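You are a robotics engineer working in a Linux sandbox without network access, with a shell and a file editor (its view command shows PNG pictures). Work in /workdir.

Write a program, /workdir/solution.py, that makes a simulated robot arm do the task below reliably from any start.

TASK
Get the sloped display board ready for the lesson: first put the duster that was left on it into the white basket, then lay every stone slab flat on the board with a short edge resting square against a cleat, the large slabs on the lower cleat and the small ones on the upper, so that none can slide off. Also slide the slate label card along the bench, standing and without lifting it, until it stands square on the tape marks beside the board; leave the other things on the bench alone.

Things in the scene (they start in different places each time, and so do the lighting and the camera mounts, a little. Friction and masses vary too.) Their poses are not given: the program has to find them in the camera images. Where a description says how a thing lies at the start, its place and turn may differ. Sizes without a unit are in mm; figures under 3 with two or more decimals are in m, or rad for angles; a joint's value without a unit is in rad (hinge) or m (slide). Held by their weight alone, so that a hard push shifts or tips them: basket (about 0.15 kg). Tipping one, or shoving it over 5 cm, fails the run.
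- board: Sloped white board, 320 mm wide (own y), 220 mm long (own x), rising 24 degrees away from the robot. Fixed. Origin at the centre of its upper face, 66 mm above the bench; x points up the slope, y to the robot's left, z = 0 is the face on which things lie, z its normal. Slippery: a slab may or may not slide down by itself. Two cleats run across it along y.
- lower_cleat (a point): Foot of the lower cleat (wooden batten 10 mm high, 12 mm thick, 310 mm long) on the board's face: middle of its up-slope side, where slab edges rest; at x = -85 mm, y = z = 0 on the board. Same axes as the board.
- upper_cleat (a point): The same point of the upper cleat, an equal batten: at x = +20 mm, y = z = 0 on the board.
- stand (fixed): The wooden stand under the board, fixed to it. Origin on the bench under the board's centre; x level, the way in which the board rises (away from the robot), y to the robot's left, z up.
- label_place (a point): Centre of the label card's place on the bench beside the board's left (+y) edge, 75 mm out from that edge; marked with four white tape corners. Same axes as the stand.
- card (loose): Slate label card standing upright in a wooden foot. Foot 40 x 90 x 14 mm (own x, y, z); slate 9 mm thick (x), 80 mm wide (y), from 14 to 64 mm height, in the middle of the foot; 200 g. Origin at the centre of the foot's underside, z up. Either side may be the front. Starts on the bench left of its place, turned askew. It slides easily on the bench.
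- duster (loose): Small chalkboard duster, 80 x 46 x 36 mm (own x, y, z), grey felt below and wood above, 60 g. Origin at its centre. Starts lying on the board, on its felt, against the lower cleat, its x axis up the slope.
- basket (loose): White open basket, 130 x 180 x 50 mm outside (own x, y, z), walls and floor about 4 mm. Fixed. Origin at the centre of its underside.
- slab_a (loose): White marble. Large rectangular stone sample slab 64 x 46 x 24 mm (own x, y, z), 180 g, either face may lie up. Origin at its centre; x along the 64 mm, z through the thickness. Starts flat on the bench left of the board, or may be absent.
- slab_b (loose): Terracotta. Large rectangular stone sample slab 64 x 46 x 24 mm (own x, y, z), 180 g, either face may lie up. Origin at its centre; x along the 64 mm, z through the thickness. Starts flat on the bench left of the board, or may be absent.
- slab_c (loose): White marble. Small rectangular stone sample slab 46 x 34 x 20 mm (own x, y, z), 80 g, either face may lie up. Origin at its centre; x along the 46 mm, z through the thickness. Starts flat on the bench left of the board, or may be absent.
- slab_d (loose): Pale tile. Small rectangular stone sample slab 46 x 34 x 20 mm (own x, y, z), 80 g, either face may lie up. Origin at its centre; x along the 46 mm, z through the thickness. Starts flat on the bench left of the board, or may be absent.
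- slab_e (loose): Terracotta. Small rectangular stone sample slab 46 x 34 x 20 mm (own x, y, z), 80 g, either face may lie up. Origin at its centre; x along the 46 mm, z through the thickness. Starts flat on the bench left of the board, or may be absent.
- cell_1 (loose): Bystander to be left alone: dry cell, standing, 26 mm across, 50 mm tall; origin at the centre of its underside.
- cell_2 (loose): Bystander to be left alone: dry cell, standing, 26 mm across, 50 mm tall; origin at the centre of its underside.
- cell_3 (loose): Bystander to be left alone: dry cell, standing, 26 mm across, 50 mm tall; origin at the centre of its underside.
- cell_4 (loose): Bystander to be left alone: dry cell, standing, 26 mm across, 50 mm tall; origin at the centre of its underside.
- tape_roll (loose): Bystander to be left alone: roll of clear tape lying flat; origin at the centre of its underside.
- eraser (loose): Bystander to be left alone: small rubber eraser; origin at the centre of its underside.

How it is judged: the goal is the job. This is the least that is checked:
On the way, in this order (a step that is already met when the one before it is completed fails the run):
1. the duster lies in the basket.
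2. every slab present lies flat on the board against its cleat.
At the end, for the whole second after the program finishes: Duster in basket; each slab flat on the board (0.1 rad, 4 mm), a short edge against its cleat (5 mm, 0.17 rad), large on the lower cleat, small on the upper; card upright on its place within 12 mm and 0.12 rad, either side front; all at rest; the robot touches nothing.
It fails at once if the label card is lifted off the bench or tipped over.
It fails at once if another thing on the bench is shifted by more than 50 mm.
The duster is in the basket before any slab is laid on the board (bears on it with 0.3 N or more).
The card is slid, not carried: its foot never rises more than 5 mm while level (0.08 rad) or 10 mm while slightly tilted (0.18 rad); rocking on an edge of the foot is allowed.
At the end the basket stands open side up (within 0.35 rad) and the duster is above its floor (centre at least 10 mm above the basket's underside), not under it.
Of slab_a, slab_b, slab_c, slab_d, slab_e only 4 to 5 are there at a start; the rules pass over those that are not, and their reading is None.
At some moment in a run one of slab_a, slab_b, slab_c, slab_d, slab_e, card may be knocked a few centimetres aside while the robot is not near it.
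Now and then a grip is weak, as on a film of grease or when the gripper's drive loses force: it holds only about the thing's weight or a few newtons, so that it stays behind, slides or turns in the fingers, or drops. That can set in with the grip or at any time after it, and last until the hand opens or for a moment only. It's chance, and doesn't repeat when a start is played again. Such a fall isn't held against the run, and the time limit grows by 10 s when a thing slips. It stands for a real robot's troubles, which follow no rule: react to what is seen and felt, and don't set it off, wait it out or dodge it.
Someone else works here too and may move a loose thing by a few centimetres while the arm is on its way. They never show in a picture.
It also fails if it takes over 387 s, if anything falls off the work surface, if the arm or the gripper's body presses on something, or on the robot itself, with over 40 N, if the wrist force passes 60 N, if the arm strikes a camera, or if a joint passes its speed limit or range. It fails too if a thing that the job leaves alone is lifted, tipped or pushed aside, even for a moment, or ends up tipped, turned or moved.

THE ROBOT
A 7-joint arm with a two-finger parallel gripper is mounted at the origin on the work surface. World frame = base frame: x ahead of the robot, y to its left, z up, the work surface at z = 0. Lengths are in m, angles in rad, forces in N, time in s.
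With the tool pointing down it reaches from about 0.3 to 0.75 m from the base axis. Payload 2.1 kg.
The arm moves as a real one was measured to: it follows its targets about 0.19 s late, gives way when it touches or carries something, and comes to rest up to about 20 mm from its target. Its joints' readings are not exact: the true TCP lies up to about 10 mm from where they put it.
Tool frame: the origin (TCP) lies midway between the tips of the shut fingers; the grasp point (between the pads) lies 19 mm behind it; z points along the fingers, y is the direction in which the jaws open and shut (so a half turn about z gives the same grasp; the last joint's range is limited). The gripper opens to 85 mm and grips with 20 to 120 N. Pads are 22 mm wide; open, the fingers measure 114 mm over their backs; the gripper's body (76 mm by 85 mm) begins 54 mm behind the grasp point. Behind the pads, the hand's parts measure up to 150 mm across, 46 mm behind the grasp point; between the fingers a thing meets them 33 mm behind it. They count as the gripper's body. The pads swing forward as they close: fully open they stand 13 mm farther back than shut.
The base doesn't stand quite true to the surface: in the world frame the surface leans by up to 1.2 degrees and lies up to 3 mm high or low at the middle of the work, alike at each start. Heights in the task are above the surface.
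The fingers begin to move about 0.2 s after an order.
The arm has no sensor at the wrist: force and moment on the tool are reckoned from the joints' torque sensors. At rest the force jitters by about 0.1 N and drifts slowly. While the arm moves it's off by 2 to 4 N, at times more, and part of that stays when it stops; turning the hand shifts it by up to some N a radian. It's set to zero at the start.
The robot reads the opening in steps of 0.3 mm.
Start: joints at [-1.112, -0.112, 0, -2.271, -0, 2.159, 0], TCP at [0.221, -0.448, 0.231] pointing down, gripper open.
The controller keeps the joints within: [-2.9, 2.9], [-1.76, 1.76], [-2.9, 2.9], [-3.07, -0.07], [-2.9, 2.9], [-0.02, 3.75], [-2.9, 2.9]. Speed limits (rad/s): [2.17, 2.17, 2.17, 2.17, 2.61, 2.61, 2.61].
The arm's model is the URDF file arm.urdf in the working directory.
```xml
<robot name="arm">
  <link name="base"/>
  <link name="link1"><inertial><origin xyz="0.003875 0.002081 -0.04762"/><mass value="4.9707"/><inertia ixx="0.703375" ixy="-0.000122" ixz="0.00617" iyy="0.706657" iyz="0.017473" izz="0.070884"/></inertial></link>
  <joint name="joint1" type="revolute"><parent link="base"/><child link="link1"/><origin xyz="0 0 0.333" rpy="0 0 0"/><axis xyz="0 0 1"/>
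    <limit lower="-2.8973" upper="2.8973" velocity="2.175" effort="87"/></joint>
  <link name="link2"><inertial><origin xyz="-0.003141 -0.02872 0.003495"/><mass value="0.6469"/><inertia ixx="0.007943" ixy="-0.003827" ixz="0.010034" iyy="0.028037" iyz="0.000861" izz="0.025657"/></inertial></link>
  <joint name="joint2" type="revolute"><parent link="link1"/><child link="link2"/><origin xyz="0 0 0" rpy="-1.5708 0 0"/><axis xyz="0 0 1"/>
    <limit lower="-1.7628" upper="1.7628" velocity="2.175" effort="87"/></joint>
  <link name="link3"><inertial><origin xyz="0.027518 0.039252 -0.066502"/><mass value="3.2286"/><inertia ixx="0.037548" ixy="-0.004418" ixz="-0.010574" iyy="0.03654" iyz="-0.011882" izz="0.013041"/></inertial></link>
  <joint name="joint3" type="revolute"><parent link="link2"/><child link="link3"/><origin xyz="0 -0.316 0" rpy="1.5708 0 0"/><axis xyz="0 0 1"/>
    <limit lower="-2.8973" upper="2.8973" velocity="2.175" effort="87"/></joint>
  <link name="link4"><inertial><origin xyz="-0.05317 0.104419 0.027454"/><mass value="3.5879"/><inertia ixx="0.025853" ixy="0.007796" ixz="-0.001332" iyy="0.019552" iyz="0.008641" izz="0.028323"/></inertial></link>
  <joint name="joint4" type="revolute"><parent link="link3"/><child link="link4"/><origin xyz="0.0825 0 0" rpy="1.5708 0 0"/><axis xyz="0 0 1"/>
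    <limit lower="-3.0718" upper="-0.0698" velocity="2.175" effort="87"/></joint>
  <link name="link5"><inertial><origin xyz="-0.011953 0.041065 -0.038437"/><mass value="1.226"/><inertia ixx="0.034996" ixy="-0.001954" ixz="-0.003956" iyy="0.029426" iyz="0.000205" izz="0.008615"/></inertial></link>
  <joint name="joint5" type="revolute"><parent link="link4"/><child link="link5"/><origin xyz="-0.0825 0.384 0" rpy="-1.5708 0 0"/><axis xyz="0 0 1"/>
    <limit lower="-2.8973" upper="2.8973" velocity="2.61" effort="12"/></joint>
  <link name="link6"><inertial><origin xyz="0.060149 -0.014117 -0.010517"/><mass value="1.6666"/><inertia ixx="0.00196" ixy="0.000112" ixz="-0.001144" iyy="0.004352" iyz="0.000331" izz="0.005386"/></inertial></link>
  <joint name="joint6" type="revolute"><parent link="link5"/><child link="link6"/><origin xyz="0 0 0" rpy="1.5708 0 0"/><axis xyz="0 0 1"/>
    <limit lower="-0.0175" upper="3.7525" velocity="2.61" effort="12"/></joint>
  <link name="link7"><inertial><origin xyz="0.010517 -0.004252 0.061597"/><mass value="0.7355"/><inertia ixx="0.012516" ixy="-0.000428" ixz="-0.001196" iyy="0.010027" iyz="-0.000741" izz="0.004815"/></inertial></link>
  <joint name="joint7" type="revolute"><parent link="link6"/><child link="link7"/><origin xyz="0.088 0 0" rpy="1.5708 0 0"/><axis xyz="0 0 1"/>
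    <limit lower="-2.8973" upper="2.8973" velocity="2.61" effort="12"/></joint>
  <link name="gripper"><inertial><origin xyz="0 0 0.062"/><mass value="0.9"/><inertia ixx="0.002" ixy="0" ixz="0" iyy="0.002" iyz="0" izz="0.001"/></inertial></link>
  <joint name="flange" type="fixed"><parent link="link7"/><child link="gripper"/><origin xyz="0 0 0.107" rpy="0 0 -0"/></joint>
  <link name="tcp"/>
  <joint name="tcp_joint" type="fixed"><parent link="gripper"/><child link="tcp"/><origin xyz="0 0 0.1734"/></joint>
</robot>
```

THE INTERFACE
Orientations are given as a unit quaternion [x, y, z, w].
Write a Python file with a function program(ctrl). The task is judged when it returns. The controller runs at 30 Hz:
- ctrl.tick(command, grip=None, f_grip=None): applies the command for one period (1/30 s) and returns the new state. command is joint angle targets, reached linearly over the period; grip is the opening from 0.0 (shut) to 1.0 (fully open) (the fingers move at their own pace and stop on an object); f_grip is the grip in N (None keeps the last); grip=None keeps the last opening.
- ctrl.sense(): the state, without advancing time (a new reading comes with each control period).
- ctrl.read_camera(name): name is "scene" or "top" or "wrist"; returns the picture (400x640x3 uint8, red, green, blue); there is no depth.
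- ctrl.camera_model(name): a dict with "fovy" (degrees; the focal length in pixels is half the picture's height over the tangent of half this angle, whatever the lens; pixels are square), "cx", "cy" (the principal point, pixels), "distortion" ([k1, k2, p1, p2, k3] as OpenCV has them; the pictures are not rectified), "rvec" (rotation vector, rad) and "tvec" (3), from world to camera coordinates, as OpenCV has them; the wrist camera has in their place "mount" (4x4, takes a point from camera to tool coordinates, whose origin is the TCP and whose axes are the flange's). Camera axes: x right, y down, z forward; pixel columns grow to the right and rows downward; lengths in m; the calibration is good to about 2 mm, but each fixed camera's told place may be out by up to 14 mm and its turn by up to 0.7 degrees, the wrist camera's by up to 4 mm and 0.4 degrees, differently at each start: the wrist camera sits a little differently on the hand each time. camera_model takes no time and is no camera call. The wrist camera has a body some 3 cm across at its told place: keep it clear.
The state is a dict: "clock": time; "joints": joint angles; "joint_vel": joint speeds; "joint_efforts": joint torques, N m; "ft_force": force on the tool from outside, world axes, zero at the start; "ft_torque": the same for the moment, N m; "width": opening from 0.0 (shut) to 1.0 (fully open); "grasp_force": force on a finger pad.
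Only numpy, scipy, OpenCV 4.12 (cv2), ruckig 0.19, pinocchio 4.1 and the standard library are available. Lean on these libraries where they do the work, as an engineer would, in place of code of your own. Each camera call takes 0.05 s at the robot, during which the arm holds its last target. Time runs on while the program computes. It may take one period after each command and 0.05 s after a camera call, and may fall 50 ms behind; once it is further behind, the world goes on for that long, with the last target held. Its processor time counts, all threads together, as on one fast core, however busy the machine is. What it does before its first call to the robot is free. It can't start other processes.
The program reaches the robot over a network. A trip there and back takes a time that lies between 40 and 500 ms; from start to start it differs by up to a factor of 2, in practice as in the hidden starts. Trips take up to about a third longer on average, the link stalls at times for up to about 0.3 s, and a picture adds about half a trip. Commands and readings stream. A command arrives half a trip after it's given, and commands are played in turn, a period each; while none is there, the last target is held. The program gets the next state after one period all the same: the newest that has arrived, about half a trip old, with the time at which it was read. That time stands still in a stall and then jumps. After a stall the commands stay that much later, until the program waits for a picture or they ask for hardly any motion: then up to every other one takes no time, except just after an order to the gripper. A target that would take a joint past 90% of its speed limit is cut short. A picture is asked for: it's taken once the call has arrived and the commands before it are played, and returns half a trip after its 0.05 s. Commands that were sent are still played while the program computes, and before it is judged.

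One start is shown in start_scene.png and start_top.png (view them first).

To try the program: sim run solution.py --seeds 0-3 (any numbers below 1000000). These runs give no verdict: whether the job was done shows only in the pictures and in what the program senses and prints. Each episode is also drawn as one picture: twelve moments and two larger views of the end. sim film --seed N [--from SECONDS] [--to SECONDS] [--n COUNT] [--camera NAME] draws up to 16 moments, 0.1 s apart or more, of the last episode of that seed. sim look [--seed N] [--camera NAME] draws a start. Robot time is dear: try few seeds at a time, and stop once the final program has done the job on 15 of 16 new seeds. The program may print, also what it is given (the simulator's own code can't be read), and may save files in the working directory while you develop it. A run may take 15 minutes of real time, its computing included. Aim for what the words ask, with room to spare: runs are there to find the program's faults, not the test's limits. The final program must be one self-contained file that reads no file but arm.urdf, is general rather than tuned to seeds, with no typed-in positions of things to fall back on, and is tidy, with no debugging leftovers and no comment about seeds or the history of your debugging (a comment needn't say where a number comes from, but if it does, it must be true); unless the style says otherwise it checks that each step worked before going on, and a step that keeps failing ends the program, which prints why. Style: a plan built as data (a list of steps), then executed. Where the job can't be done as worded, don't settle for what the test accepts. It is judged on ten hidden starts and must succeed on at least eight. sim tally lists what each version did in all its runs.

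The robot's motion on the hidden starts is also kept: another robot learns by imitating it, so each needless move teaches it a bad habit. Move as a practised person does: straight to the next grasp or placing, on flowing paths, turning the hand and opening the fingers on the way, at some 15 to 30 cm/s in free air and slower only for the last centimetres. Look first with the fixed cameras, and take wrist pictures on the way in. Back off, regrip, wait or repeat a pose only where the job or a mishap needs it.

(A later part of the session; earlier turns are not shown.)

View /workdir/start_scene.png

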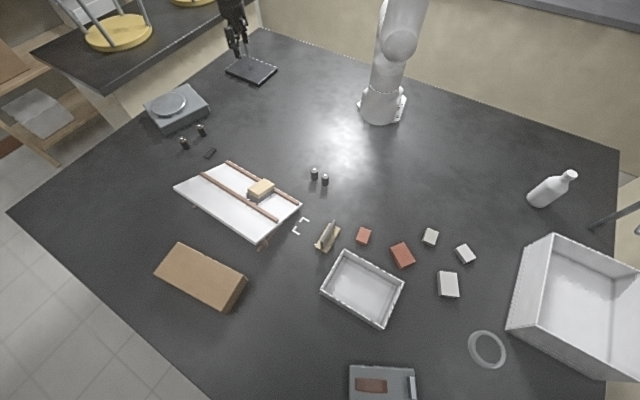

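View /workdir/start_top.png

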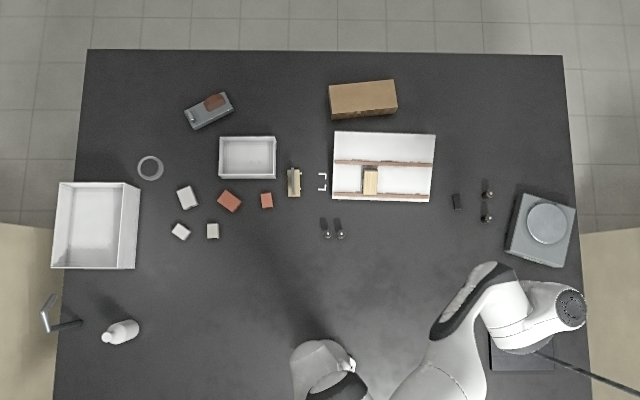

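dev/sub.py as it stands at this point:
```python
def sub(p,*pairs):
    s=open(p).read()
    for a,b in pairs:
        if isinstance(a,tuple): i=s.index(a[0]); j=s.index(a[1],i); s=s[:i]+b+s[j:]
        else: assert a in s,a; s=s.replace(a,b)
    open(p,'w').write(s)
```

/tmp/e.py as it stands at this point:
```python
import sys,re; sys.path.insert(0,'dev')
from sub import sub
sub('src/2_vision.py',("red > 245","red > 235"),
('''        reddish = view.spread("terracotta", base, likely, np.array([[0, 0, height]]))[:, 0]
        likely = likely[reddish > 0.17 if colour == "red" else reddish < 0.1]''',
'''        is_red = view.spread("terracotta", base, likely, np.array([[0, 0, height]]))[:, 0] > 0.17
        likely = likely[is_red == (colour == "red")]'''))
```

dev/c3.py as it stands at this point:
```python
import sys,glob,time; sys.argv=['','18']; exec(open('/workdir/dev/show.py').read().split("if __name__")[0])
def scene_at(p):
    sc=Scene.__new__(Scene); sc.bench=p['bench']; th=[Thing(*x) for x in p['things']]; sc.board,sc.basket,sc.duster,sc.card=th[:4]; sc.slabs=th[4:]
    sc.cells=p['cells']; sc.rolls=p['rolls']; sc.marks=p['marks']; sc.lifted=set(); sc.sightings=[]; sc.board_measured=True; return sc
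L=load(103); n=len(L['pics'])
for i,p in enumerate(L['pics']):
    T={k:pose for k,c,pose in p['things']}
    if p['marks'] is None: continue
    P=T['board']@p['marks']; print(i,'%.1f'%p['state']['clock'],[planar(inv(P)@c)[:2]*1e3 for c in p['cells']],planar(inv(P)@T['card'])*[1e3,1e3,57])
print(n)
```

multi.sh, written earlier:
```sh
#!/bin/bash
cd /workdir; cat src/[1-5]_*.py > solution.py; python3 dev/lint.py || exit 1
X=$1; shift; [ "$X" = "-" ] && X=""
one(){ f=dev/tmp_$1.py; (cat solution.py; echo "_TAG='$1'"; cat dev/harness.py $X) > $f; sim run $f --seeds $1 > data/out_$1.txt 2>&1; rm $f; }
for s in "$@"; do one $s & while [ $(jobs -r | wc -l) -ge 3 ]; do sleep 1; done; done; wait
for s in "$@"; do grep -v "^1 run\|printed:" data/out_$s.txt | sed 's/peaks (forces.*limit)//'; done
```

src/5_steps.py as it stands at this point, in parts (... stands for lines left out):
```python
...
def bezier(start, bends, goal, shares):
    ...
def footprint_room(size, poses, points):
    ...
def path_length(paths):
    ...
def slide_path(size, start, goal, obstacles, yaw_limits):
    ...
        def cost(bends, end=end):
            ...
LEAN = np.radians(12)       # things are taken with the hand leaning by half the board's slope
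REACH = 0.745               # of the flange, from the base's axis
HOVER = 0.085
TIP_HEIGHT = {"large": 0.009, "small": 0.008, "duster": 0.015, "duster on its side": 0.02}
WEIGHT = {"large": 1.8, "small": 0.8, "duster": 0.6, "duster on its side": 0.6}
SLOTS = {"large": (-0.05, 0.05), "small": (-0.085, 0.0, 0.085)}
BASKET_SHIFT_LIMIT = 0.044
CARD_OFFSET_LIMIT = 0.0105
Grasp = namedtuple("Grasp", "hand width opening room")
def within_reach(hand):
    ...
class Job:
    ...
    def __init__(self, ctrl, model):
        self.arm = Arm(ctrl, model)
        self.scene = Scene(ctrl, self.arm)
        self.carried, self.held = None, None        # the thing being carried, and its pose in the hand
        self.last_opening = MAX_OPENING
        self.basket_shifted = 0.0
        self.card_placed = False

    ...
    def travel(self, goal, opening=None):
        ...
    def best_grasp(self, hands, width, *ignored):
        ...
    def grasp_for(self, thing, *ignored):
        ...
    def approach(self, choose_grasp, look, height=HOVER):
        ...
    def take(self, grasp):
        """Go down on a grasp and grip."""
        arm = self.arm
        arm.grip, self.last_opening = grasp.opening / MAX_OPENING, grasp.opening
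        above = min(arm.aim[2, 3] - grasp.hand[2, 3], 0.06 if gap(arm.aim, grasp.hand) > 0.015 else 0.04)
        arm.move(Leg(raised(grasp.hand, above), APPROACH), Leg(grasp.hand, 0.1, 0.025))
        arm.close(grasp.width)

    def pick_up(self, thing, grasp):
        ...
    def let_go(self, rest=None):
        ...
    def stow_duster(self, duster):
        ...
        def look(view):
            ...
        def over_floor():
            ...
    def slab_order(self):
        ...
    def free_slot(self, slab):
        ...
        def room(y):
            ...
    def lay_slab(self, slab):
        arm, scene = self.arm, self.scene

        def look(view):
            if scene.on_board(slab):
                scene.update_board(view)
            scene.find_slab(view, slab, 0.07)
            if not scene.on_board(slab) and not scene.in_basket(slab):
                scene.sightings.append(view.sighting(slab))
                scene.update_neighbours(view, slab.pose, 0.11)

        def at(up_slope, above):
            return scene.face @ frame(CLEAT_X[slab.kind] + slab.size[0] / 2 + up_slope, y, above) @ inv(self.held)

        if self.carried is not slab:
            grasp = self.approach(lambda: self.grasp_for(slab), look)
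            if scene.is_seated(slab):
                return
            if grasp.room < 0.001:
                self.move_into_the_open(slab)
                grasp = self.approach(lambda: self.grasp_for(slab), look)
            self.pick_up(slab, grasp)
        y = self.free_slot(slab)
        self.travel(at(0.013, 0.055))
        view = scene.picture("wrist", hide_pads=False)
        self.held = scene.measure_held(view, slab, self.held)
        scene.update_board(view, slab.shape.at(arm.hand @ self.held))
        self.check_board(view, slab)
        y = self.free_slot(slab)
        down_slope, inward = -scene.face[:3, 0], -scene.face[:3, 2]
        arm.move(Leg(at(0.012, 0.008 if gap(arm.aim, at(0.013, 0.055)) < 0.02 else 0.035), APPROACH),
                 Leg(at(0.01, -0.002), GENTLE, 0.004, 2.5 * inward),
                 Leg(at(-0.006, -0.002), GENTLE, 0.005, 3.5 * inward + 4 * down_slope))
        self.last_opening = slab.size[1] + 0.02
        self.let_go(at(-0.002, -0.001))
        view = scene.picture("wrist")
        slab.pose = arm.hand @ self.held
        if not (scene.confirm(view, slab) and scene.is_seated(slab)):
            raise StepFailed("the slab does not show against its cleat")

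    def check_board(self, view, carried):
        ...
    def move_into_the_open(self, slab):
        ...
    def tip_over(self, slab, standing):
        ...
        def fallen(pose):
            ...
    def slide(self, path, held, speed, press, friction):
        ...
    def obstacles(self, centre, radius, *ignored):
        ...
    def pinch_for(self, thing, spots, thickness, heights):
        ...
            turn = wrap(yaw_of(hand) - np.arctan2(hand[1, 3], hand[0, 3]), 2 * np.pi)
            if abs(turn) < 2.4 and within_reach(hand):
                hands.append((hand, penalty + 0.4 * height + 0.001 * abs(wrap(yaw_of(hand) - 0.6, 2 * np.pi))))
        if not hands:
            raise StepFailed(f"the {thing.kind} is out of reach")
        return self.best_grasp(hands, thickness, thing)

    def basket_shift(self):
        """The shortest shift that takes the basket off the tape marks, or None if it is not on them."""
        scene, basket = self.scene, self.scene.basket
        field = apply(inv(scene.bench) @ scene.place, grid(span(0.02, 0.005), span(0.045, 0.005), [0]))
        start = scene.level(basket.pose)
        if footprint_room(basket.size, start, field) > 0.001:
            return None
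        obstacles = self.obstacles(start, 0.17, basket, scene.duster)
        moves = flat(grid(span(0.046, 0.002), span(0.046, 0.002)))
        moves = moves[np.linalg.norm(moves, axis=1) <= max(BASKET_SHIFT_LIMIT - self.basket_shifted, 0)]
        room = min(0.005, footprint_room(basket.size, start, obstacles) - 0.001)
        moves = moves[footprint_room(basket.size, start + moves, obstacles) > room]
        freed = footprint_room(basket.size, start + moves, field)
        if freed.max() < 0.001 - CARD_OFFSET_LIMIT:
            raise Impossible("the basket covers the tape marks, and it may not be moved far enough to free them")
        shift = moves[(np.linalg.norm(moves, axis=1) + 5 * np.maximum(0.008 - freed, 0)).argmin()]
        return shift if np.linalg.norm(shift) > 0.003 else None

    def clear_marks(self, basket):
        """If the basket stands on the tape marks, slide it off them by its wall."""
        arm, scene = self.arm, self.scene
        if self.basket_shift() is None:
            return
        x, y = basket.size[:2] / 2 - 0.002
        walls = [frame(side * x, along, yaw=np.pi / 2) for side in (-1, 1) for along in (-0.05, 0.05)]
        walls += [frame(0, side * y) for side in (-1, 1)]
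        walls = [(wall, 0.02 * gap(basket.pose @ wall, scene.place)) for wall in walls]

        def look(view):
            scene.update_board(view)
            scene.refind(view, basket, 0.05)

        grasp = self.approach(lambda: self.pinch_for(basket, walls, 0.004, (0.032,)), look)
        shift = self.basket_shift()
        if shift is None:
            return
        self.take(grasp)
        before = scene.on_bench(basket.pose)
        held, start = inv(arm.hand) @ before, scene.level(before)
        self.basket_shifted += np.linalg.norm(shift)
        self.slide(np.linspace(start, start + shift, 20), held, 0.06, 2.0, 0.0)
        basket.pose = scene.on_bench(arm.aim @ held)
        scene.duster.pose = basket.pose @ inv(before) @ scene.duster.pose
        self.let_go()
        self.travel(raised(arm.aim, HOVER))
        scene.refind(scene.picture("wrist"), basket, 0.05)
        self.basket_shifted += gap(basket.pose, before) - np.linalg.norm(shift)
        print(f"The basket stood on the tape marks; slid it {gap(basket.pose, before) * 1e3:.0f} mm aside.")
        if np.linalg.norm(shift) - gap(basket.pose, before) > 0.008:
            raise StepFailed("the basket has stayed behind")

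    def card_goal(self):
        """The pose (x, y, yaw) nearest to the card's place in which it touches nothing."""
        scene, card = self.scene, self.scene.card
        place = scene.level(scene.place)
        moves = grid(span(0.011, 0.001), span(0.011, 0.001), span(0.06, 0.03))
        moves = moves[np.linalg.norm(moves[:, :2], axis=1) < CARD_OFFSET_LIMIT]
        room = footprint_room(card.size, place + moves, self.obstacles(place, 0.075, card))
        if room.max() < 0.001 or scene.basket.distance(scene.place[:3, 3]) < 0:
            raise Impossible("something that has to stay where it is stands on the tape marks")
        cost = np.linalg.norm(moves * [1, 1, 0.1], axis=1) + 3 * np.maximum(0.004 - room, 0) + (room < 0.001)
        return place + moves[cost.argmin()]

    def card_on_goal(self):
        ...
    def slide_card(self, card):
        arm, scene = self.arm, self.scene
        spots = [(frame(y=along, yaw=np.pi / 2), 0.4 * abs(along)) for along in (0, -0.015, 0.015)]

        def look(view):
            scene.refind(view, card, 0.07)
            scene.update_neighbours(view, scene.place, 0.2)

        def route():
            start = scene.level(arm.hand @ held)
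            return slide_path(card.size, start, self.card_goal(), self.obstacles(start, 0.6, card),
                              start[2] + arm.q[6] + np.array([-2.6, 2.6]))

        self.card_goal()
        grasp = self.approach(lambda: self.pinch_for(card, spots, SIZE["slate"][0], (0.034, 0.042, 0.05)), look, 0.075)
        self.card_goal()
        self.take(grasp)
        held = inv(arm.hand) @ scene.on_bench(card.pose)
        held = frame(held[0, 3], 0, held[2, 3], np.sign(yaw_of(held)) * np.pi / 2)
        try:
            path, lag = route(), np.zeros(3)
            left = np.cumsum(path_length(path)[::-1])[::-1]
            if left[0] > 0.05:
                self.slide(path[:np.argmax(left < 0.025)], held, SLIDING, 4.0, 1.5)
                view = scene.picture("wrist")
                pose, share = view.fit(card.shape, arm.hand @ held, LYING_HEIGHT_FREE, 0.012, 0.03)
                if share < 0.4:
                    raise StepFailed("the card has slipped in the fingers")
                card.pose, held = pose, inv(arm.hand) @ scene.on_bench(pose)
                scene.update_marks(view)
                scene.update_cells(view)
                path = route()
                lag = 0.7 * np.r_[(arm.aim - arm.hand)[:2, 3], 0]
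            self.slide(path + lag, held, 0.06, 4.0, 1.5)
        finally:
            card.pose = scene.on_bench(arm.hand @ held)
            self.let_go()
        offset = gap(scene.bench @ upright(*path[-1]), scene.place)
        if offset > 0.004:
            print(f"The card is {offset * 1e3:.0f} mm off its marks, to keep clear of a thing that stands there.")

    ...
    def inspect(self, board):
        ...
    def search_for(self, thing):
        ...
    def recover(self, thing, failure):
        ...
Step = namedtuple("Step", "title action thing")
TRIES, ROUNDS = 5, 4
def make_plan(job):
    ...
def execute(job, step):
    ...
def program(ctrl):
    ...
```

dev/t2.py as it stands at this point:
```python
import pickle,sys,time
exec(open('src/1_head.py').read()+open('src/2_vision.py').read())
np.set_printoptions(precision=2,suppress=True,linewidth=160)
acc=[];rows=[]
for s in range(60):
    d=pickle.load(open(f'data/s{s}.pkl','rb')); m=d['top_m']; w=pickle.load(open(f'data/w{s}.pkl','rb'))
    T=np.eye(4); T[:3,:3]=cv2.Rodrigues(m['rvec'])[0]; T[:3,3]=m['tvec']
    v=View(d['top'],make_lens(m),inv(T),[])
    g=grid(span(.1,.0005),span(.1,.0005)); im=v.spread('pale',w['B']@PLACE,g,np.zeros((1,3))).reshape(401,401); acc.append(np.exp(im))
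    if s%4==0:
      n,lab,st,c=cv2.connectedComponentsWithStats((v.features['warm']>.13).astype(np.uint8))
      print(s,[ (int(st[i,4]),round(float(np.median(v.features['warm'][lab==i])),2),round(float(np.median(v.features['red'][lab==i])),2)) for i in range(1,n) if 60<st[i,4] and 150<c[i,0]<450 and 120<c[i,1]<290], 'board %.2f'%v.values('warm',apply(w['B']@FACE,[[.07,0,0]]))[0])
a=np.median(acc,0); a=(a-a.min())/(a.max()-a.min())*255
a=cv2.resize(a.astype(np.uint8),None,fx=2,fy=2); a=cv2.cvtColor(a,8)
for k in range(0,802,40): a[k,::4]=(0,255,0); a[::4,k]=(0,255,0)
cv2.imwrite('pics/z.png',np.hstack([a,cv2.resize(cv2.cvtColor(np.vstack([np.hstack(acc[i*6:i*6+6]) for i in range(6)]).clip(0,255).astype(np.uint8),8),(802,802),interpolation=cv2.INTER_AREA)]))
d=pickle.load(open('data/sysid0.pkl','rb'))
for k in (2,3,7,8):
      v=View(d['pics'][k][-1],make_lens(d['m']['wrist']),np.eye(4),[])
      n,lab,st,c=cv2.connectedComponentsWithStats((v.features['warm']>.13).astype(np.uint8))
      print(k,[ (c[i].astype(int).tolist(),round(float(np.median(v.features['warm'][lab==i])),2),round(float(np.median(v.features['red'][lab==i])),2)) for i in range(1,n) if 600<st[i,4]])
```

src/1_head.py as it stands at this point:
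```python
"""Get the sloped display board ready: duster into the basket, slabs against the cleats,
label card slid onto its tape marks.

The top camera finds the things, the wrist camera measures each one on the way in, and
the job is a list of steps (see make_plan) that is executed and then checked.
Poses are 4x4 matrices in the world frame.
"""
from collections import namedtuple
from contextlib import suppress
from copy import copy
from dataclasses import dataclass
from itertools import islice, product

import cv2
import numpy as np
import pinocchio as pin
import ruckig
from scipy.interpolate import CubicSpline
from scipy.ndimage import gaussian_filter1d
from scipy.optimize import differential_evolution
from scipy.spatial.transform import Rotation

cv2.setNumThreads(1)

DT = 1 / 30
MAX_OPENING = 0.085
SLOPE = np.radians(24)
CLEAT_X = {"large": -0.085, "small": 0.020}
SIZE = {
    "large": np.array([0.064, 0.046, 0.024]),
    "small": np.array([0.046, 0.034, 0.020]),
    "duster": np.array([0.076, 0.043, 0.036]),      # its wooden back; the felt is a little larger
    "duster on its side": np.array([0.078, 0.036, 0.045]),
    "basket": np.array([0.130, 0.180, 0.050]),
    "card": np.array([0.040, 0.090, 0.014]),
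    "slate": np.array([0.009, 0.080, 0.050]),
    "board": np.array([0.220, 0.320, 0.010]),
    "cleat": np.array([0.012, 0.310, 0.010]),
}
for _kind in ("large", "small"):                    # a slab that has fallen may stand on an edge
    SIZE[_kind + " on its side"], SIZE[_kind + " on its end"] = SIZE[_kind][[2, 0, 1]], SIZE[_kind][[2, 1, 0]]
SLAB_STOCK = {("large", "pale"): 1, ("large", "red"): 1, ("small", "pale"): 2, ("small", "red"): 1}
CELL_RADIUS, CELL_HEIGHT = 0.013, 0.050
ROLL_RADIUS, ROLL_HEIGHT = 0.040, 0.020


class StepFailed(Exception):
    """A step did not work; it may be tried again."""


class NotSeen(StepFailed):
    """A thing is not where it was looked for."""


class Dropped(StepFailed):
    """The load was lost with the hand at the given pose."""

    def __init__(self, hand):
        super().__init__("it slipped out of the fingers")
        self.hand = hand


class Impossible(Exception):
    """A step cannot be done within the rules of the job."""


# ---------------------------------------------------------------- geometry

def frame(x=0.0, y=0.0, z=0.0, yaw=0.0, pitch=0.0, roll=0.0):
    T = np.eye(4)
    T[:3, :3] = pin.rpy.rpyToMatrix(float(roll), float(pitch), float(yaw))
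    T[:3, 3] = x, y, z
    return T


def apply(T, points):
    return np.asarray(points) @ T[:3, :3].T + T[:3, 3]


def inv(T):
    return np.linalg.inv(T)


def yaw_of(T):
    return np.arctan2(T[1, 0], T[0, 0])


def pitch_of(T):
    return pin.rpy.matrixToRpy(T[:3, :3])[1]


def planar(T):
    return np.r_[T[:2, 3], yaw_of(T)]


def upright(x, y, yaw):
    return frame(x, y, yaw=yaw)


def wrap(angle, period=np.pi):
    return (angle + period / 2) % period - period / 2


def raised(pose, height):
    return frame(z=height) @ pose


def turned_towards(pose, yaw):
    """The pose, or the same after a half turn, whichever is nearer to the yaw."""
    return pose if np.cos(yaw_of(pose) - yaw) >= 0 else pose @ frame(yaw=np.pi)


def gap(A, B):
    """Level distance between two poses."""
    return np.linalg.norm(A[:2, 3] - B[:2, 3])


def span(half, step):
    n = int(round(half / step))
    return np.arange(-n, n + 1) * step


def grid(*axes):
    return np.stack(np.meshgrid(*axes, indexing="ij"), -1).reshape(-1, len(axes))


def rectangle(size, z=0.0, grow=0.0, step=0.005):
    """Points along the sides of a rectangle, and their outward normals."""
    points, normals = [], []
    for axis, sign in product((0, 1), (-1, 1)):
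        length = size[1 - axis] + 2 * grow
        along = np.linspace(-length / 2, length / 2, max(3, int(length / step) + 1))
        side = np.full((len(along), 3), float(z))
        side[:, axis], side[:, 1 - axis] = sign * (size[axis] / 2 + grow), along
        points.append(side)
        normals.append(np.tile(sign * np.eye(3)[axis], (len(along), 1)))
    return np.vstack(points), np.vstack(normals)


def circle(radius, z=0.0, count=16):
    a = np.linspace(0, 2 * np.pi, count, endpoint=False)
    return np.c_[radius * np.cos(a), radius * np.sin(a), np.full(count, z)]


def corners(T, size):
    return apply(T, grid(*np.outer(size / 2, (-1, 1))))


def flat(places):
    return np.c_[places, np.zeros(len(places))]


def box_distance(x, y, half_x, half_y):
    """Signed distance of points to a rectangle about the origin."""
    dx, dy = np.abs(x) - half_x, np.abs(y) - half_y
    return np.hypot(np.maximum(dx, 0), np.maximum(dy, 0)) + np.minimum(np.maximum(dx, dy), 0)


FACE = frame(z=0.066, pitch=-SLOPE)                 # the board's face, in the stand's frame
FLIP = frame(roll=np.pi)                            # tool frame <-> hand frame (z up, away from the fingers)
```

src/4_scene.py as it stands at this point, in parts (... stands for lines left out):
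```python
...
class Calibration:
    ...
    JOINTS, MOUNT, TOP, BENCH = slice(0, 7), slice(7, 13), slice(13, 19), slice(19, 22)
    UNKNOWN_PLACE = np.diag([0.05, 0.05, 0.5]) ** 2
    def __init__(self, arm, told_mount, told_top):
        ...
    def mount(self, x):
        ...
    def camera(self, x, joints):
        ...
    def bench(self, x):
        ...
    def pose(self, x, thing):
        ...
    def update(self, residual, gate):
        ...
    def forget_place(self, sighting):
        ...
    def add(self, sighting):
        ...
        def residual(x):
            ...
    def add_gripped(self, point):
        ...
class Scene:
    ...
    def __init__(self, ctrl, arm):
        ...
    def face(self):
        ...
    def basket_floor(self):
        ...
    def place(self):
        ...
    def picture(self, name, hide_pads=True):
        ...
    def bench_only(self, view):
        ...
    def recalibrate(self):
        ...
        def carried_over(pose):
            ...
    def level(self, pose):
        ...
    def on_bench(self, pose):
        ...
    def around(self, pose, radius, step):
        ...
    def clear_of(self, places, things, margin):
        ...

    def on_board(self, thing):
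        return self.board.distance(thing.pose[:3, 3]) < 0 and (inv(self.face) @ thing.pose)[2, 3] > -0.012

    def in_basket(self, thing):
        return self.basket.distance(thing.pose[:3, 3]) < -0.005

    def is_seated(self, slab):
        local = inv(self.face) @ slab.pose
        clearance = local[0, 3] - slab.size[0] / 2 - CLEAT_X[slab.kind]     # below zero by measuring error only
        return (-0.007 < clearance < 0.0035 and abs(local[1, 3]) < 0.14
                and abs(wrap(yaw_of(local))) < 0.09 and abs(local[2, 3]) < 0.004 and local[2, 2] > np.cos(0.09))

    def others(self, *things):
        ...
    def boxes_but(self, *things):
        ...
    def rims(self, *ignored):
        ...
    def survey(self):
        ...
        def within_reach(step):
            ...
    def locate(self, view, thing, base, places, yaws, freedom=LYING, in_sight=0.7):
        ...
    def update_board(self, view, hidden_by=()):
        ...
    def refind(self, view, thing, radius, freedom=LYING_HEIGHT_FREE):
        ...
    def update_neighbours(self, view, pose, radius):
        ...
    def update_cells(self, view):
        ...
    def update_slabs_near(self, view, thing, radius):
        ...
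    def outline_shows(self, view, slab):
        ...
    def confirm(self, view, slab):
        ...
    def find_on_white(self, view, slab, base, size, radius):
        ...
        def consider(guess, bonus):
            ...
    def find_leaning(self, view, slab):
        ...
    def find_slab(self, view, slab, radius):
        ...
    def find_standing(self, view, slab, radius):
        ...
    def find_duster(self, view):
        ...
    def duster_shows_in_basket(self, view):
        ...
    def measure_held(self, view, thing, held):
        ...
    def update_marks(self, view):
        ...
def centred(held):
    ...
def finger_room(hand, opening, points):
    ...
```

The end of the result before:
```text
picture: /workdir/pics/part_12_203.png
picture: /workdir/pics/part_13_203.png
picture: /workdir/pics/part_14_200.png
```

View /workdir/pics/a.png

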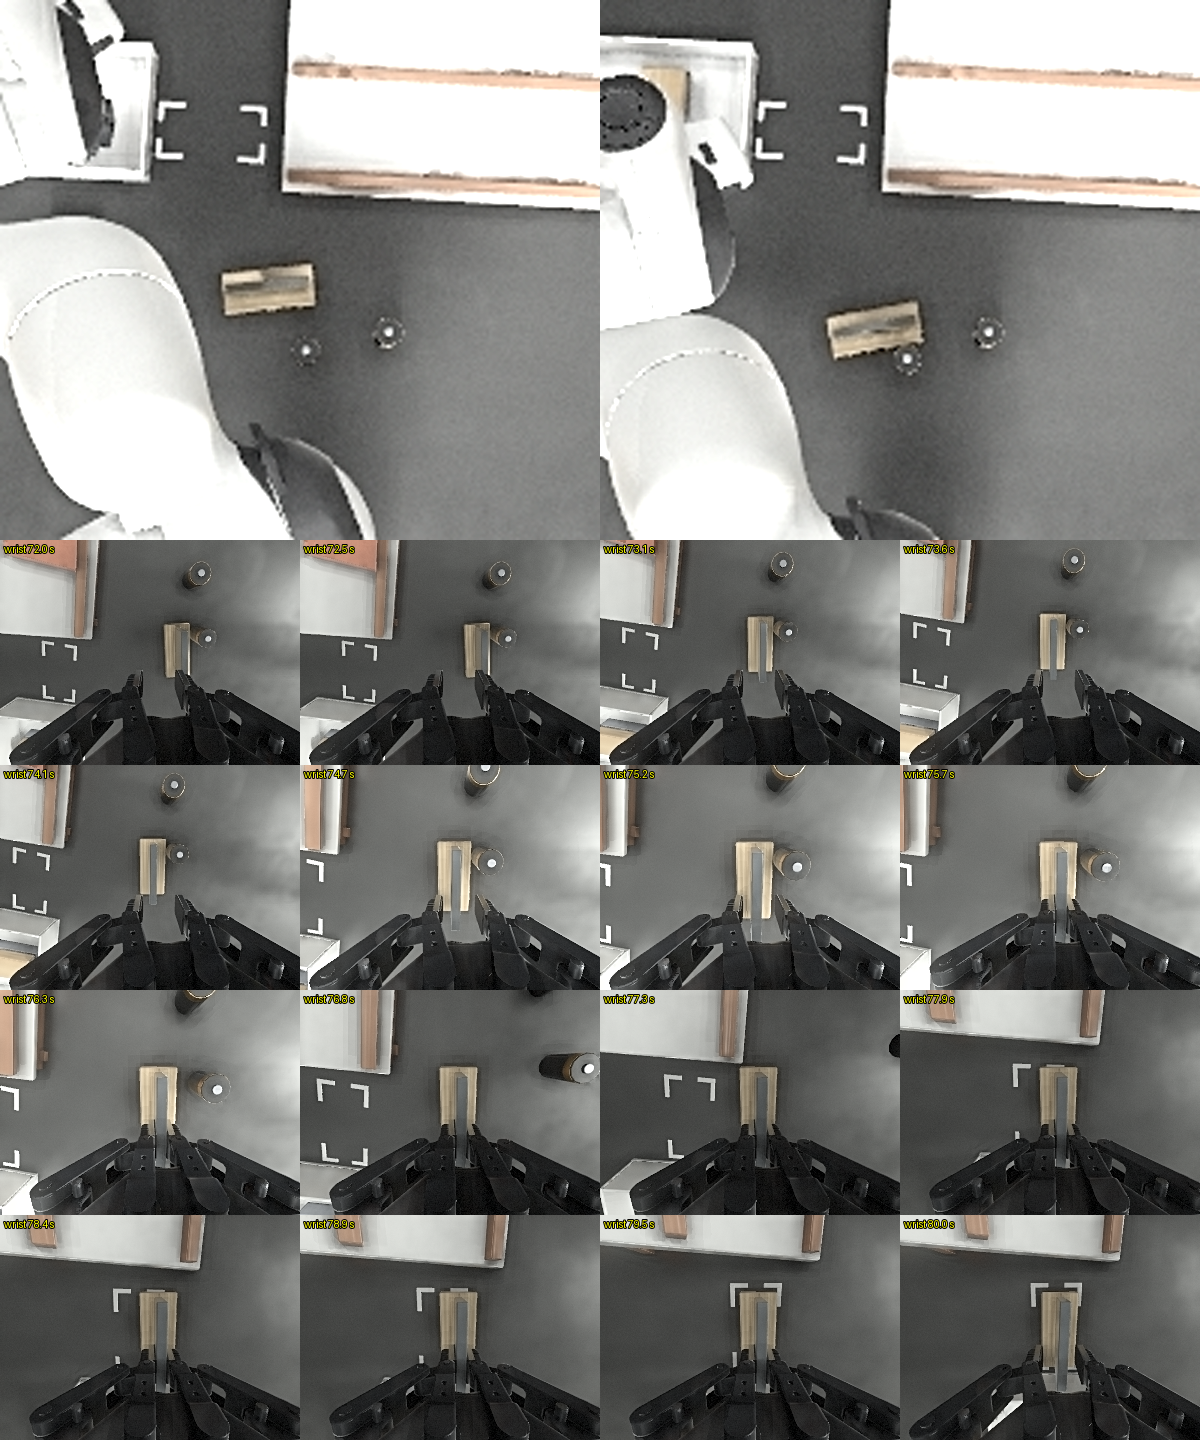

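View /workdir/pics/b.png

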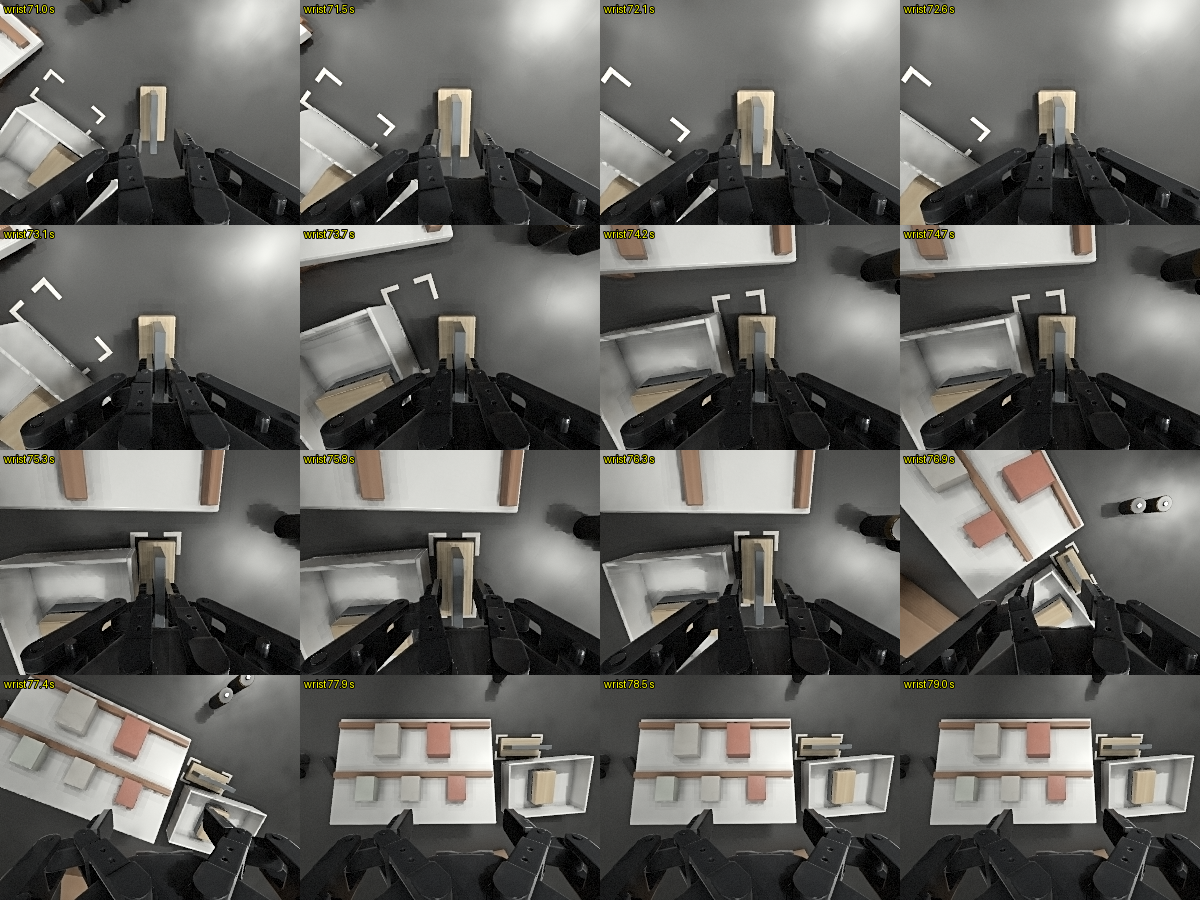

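```bash
cd /workdir; cat > /tmp/e.py <<'E'
import sys,re; sys.path.insert(0,'dev')
from sub import sub
sub('src/5_steps.py',
('''            card.pose = scene.on_bench(arm.hand @ held)
            self.let_go()
''','''            card.pose = scene.on_bench(arm.hand @ held)
            self.let_go_of_sheet(card, SIZE["slate"][0])
'''),
('''        scene.duster.pose = basket.pose @ inv(before) @ scene.duster.pose
        self.let_go()
''','''        scene.duster.pose = basket.pose @ inv(before) @ scene.duster.pose
        self.let_go_of_sheet(basket, BASKET_WALL)
'''),
("walls, 0.004, (0.032,))","walls, BASKET_WALL, (0.032,))"),
("basket.size[:2] / 2 - 0.002\n","(basket.size[:2] - BASKET_WALL) / 2\n"),
('''    def basket_shift(self''','''    def let_go_of_sheet(self, thing, thickness):
        """Open the fingers no wider than the things beside them allow; if that is narrow, draw them straight up."""
        arm, rims = self.arm, self.scene.rims(thing)
        openings = thickness + np.array([0.024, 0.018, 0.012, 0.008, 0.005])
        self.last_opening = next((opening for opening in openings if finger_room(arm.hand, opening, rims) > 0.008),
                                 openings[-1])
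        self.let_go()
        if self.last_opening < openings[1]:
            arm.move(Leg(raised(arm.aim, 0.035), APPROACH))

    def basket_shift(self'''))
sub('src/1_head.py',("CELL_RADIUS, CELL_HEIGHT =","BASKET_WALL = 0.004\nCELL_RADIUS, CELL_HEIGHT ="))
E
python3 /tmp/e.py; grep -n "self.last_opening = " src/5_steps.py
cat > dev/cell.py <<'E'
_lg=Job.let_go_of_sheet
def _lg2(self,t,k):
    r=[round(finger_room(self.arm.hand,o,self.scene.rims(t))*1e3,1) for o in (k,k+.005,k+.024)]; _lg(self,t,k); print('  release',t.kind,self.last_opening,r)
Job.let_go_of_sheet=_lg2
E
sim film --seed 203 --from 72 --to 83.9 --n 4 --camera scene; sim film --seed 203 --from 60 --to 83.9 --n 4 --camera top; dev/multi.sh dev/cell.py 103 101 200;  sim tally | tail -4
```

```text
80:        self.last_opening = MAX_OPENING
138:        arm.grip, self.last_opening = grasp.opening / MAX_OPENING, grasp.opening
244:        self.last_opening = slab.size[1] + 0.02
339:        self.last_opening = next((opening for opening in openings if finger_room(arm.hand, opening, rims) > 0.008),
picture: /workdir/pics/part_15_203.png
picture: /workdir/pics/part_16_203.png
seed 103: ran (87.26 s, 1.1 s of it while the program computed)
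  : {'wrist_N': 15.92, 'joint_speed': 0.56}; upsets: ['basket was moved 18 mm at 7.6 s', 'slab_d knocked at 21.9 s']
    81.3   release card 0.020999999999999998 [np.float64(14.7), np.float64(12.2), np.float64(2.8)]
    81.3 The card is 6 mm off its marks, to keep clear of a thing that stands there.
    83.4   slabs (-0.1 50 -0.00) (-0.5 -49 -0.00) (-0.6 83 0.01) (-0.1 -86 -0.01) (-0.3 -1 -0.01)
    83.4   card [ 4.6 -0.8 -0.6] 0.015757866411659327
    83.4 The board is ready.
seed 103 drawn, picture: /workdir/pics/film_136_103.png
seed 101: ran (75.27 s, 1.12 s of it while the program computed)
  : {'wrist_N': 16.27, 'joint_speed': 0.55}; upsets: ['slab_c knocked at 28.5 s']
    59.5 Trying to lay a small pale slab: the slab does not show against its cleat.
    69.7   release card 0.026999999999999996 [np.float64(19.0), np.float64(16.5), np.float64(7.1)]
    69.7 The card is 10 mm off its marks, to keep clear of a thing that stands there.
    71.9   slabs (-0.6 -52 -0.00) (-0.3 -87 -0.02) (-0.4 82 -0.01) (0.3 -1 -0.01)
    71.9   card [ 7.2 -8.4  0.1] -0.026972409799746577
    71.9 The board is ready.
seed 101 drawn, picture: /workdir/pics/film_137_101.png
seed 200: ran (82.08 s, 1.45 s of it while the program computed)
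  : {'wrist_N': 18.46, 'joint_speed': 0.57}
    76.2   release card 0.017 [np.float64(13.9), np.float64(11.4), np.float64(2.0)]
    78.4   slabs (-0.2 -51 0.00) (-0.4 50 -0.00) (-0.3 -3 -0.01) (0.0 -87 -0.01) (-0.2 84 -0.02)
    78.4   card [-0.5 -1.6 -0.8] 0.005181592751304365
    78.4 The board is ready.
seed 200 drawn, picture: /workdir/pics/film_138_200.png
version 48, dev/tmp_101.py: 1 runs, on seeds 101; peak wrist force 16 N, highest fall 0 mm, largest shift of a thing to be left alone 0 mm
version 49, dev/tmp_200.py: 1 runs, on seeds 200; peak wrist force 18 N, highest fall 1 mm, largest shift of a thing to be left alone 0 mm
version 50, dev/tmp_103.py: 1 runs, on seeds 103; peak wrist force 16 N, highest fall 2 mm, largest shift of a thing to be left alone 1 mm
The program as it stands hasn't run.
```

```bash
cd /workdir; cat dev/c1.py - > dev/c3.py <<'E'
import os
for t in (101,103,200,207,102,33,56,49,40,23,46,41):
    L=load(t); out=[]
    for i,p in enumerate(L['pics']):
        F=[f for f in L['fits'] if f[0]==i]
        if len(F)==1 and F[0][1][0] in('small','large'):
            sc=scene_at(p); f=F[0]; l=inv(sc.face)@f[3]
            if sc.board.distance(f[3][:3,3])<0: out.append('%d:%s%s sh%.2f x%.1f z%.1f y%.2f%s'%(i,f[1][0][0],f[1][1][0],f[4],(l[0,3]-SIZE[f[1][0]][0]/2-CLEAT_X[f[1][0]])*1e3,l[2,3]*1e3,wrap(yaw_of(l)),'' if looks_like_stone(mk(p),Thing(*f[1],f[3])) else ' NOCOLOUR'))
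    print(t,' | '.join(out))
E
python3 dev/c3.py; python3 - <<'E'
import cv2,numpy as np
a=cv2.imread('pics/part_12_203.png'); b=cv2.imread('pics/part_15_203.png')
c=[cv2.resize(b[y+150:y+260,x+250:x+400],None,fx=4,fy=4,interpolation=cv2.INTER_CUBIC) for y,x in ((0,0),(450,600))]
g=lambda x:np.clip(cv2.cvtColor(x,6)*2.0,0,255).astype(np.uint8)
cv2.imwrite('pics/a.png',np.hstack(c+[np.dstack([g(c[1]),g(c[1]),g(c[0])])]))
E
```

View /workdir/pics/a.png

```text
101 6:lr sh0.85 x1.4 z1.6 y0.00 | 9:sp sh0.92 x1.2 z0.1 y-0.00 | 12:sr sh0.95 x1.4 z1.5 y0.00 | 16:sp sh0.97 x3.5 z-1.1 y-0.01
103 6:lr sh0.96 x0.7 z-0.7 y0.00 | 9:lp sh0.83 x0.5 z0.7 y-0.01 | 12:sp sh0.93 x0.3 z0.8 y0.00 | 15:sr sh0.97 x1.3 z0.2 y0.00 | 18:sp sh0.93 x1.4 z1.9 y0.00
200 6:sp sh0.92 x0.2 z-0.4 y0.01 | 9:sp sh0.83 x0.5 z0.6 y-0.01 | 12:lp sh0.78 x1.3 z0.9 y0.01 | 15:lr sh0.97 x0.1 z-0.3 y0.00 | 18:sr sh0.97 x1.1 z0.6 y-0.01
207 6:lp sh0.72 x1.3 z0.2 y0.00 | 9:lr sh1.00 x0.7 z0.1 y0.01 | 12:sp sh0.89 x0.2 z0.9 y0.01
102 6:sr sh0.89 x1.2 z0.1 y0.00 | 10:sp sh0.89 x2.2 z0.7 y-0.01 | 13:lp sh0.81 x-3.7 z-0.8 y-0.00 | 17:lr sh0.88 x0.8 z0.6 y0.00 | 20:sp sh0.96 x2.8 z-1.0 y-0.02
33 6:lr sh0.98 x1.1 z1.2 y0.00 | 9:sp sh0.88 x1.3 z-0.9 y-0.01 | 12:lp sh0.93 x1.2 z-0.0 y-0.01 | 15:sp sh0.91 x1.2 z-0.5 y-0.02 | 18:sr sh0.87 x1.5 z1.4 y0.01
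56 6:sp sh0.95 x1.0 z0.4 y-0.00 | 9:lr sh0.91 x0.2 z0.4 y-0.00 | 12:lp sh0.91 x-0.2 z-0.2 y-0.00 | 15:sp sh0.89 x1.2 z1.0 y-0.00
49 6:sp sh0.89 x3.2 z0.8 y-0.00 | 9:sr sh0.95 x1.3 z0.1 y0.00 | 12:lr sh1.00 x-0.2 z0.3 y0.00 | 15:lp sh0.72 x0.6 z0.6 y-0.00
40 6:lr sh0.97 x0.6 z0.4 y0.00 | 11:sp sh0.92 x2.0 z0.4 y-0.00 | 14:sr sh0.95 x2.0 z0.6 y0.01 | 19:sp sh0.87 x1.3 z0.6 y-0.01 | 22:lp sh0.71 x1.9 z0.5 y-0.01
23 6:sp sh0.86 x1.1 z-0.6 y-0.02 | 9:lp sh0.98 x0.1 z-0.2 y-0.01 | 12:lr sh0.92 x1.1 z1.1 y0.00 | 16:sr sh0.74 x0.9 z1.8 y0.00
46 6:sp sh0.93 x1.0 z0.2 y-0.00 | 9:lr sh0.83 x1.2 z0.1 y0.00 | 12:lp sh0.87 x2.6 z0.9 y-0.00 | 15:sp sh0.95 x1.2 z0.9 y-0.00
41 6:sr sh0.99 x2.2 z0.2 y-0.01 | 9:sp sh0.91 x0.9 z0.0 y-0.00 | 12:sp sh0.87 x0.9 z0.4 y-0.01 | 15:lr sh0.94 x0.9 z-0.9 y-0.00 | 18:lp sh0.91 x0.9 z-0.4 y-0.00
```

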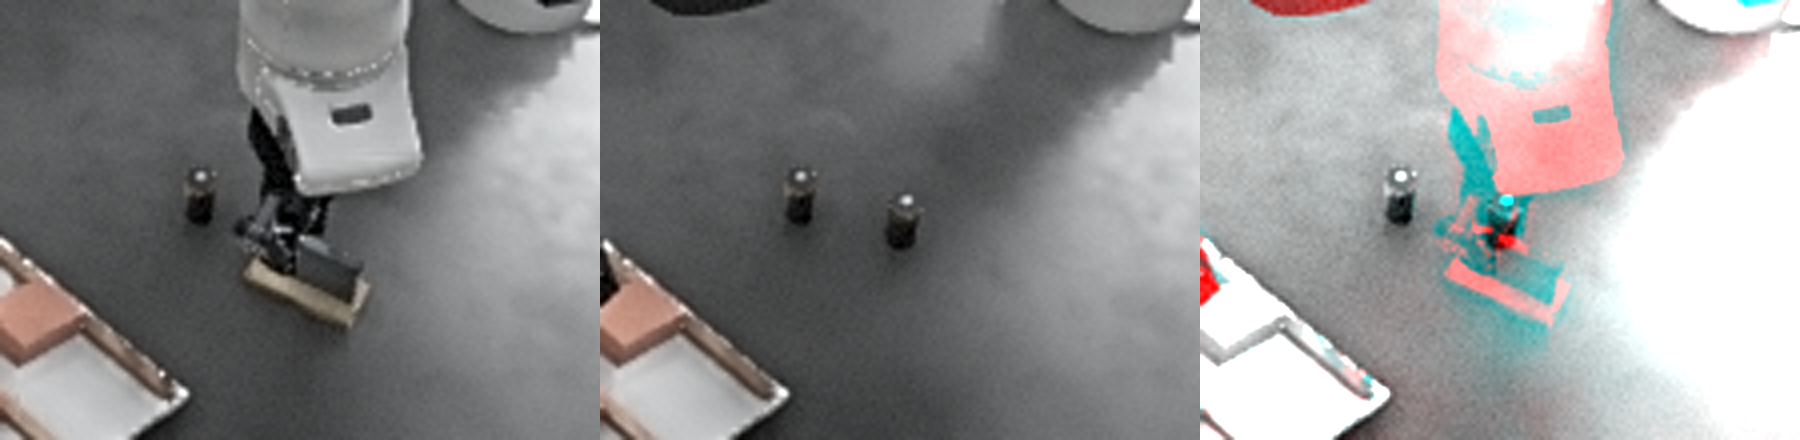

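```bash
cd /workdir; cat > /tmp/e.py <<'E'
import sys,re; sys.path.insert(0,'dev')
from sub import sub
sub('src/4_scene.py',("def is_seated(self, slab):","def is_seated(self, slab, tolerance=0.0035):"),("< clearance < 0.0035","< clearance < tolerance"))
sub('src/5_steps.py',
('''        if not (scene.confirm(view, slab) and scene.is_seated(slab)):''','''        # The board's place is known here only through the arm's readings; the last step checks more closely.
        if not (scene.confirm(view, slab) and scene.is_seated(slab, 0.006)):'''),
("finger_room(arm.hand, opening, rims) > 0.008","finger_room(arm.aim, opening, rims) > 0.006"),
("card.pose = scene.on_bench(arm.hand @ held)\n            self.let_go_of","card.pose = scene.on_bench(arm.aim @ held)\n            self.let_go_of"),
('''        cost = np.linalg.norm(moves * [1, 1, 0.1], axis=1) + 3 * np.maximum(0.004 - room, 0) + (room < 0.001)
''','''        offset = np.linalg.norm(moves * [1, 1, 0.1], axis=1)
        cost = offset + 4 * np.maximum(offset - 0.008, 0) + 3 * np.maximum(0.004 - room, 0) + (room < 0.001)
'''))
E
python3 /tmp/e.py; sed -i 's/self.arm.hand,o/self.arm.aim,o/' dev/cell.py; sim film --seed 203 --from 12.5 --to 83.9 --n 4 --camera scene; python3 - <<'E'
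import cv2,numpy as np,glob,os
b=cv2.imread(max(glob.glob('pics/part_*_203.png'),key=os.path.getmtime))
c=[cv2.resize(b[y+170:y+240,x+280:x+360],None,fx=6,fy=6,interpolation=cv2.INTER_CUBIC) for y,x in ((0,0),(0,600),(450,0),(450,600))]
for x in c: x[::42,::6]=(0,255,0); x[::6,::42]=(0,255,0)
cv2.imwrite('pics/a.png',np.clip(np.hstack(c)*1.6,0,255).astype(np.uint8))
E
dev/multi.sh dev/cell.py 103 101 310;  sim tally | tail -4
```

View /workdir/pics/a.png

```text
picture: /workdir/pics/part_17_203.png
seed 103: ran (87.38 s, 1.05 s of it while the program computed)
  : {'wrist_N': 16.45, 'joint_speed': 0.56}; upsets: ['basket was moved 18 mm at 7.6 s', 'slab_d knocked at 21.9 s']
    81.4   release card 0.013999999999999999 [np.float64(8.1), np.float64(5.6), np.float64(-3.7)]
    81.4 The card is 5 mm off its marks, to keep clear of a thing that stands there.
    83.6   slabs (-0.2 49 -0.00) (-0.6 -49 0.00) (-0.5 83 0.01) (-0.1 -86 -0.01) (-0.3 -3 -0.00)
    83.6   card [ 1.8 -0.3 -0.6] 0.01627191988141452
    83.6 The board is ready.
seed 103 drawn, picture: /workdir/pics/film_141_103.png
seed 101: ran (79.63 s, 1.11 s of it while the program computed)
  : {'wrist_N': 16.07, 'joint_speed': 0.55}; upsets: ['slab_c knocked at 28.5 s']
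    16.4 Trying to lay a large red slab: it slipped out of the fingers.
    74.2   release card 0.026999999999999996 [np.float64(17.1), np.float64(14.6), np.float64(5.2)]
    74.2 The card is 8 mm off its marks, to keep clear of a thing that stands there.
    76.4   slabs (-0.5 -50 -0.00) (-0.3 -88 -0.01) (-0.2 84 0.01) (0.2 -1 -0.00)
    76.4   card [ 5.9 -6.5 -0.4] 0.005838170148365185
    76.4 The board is ready.
seed 101 drawn, picture: /workdir/pics/film_140_101.png
seed 310: ran (77.15 s, 1.43 s of it while the program computed)
  : {'wrist_N': 13.11, 'joint_speed': 0.55}
    70.5   release card 0.020999999999999998 [np.float64(12.0), np.float64(9.5), np.float64(0.2)]
    72.7   slabs (-0.8 -51 -0.01) (-0.3 84 0.00) (0.0 -87 0.01) (-0.1 -1 0.01)
    72.7   card [-1.3 -0.2 -2.6] 0.005027612506889101
    72.7 The board is ready.
seed 310 drawn, picture: /workdir/pics/film_139_310.png
version 51, dev/tmp_310.py: 1 runs, on seeds 310; peak wrist force 13 N, highest fall 0 mm, largest shift of a thing to be left alone 0 mm
version 52, dev/tmp_103.py: 1 runs, on seeds 103; peak wrist force 16 N, highest fall 1 mm, largest shift of a thing to be left alone 0 mm
version 53, dev/tmp_101.py: 1 runs, on seeds 101; peak wrist force 16 N, highest fall 3 mm, largest shift of a thing to be left alone 0 mm
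The program as it stands hasn't run.
```

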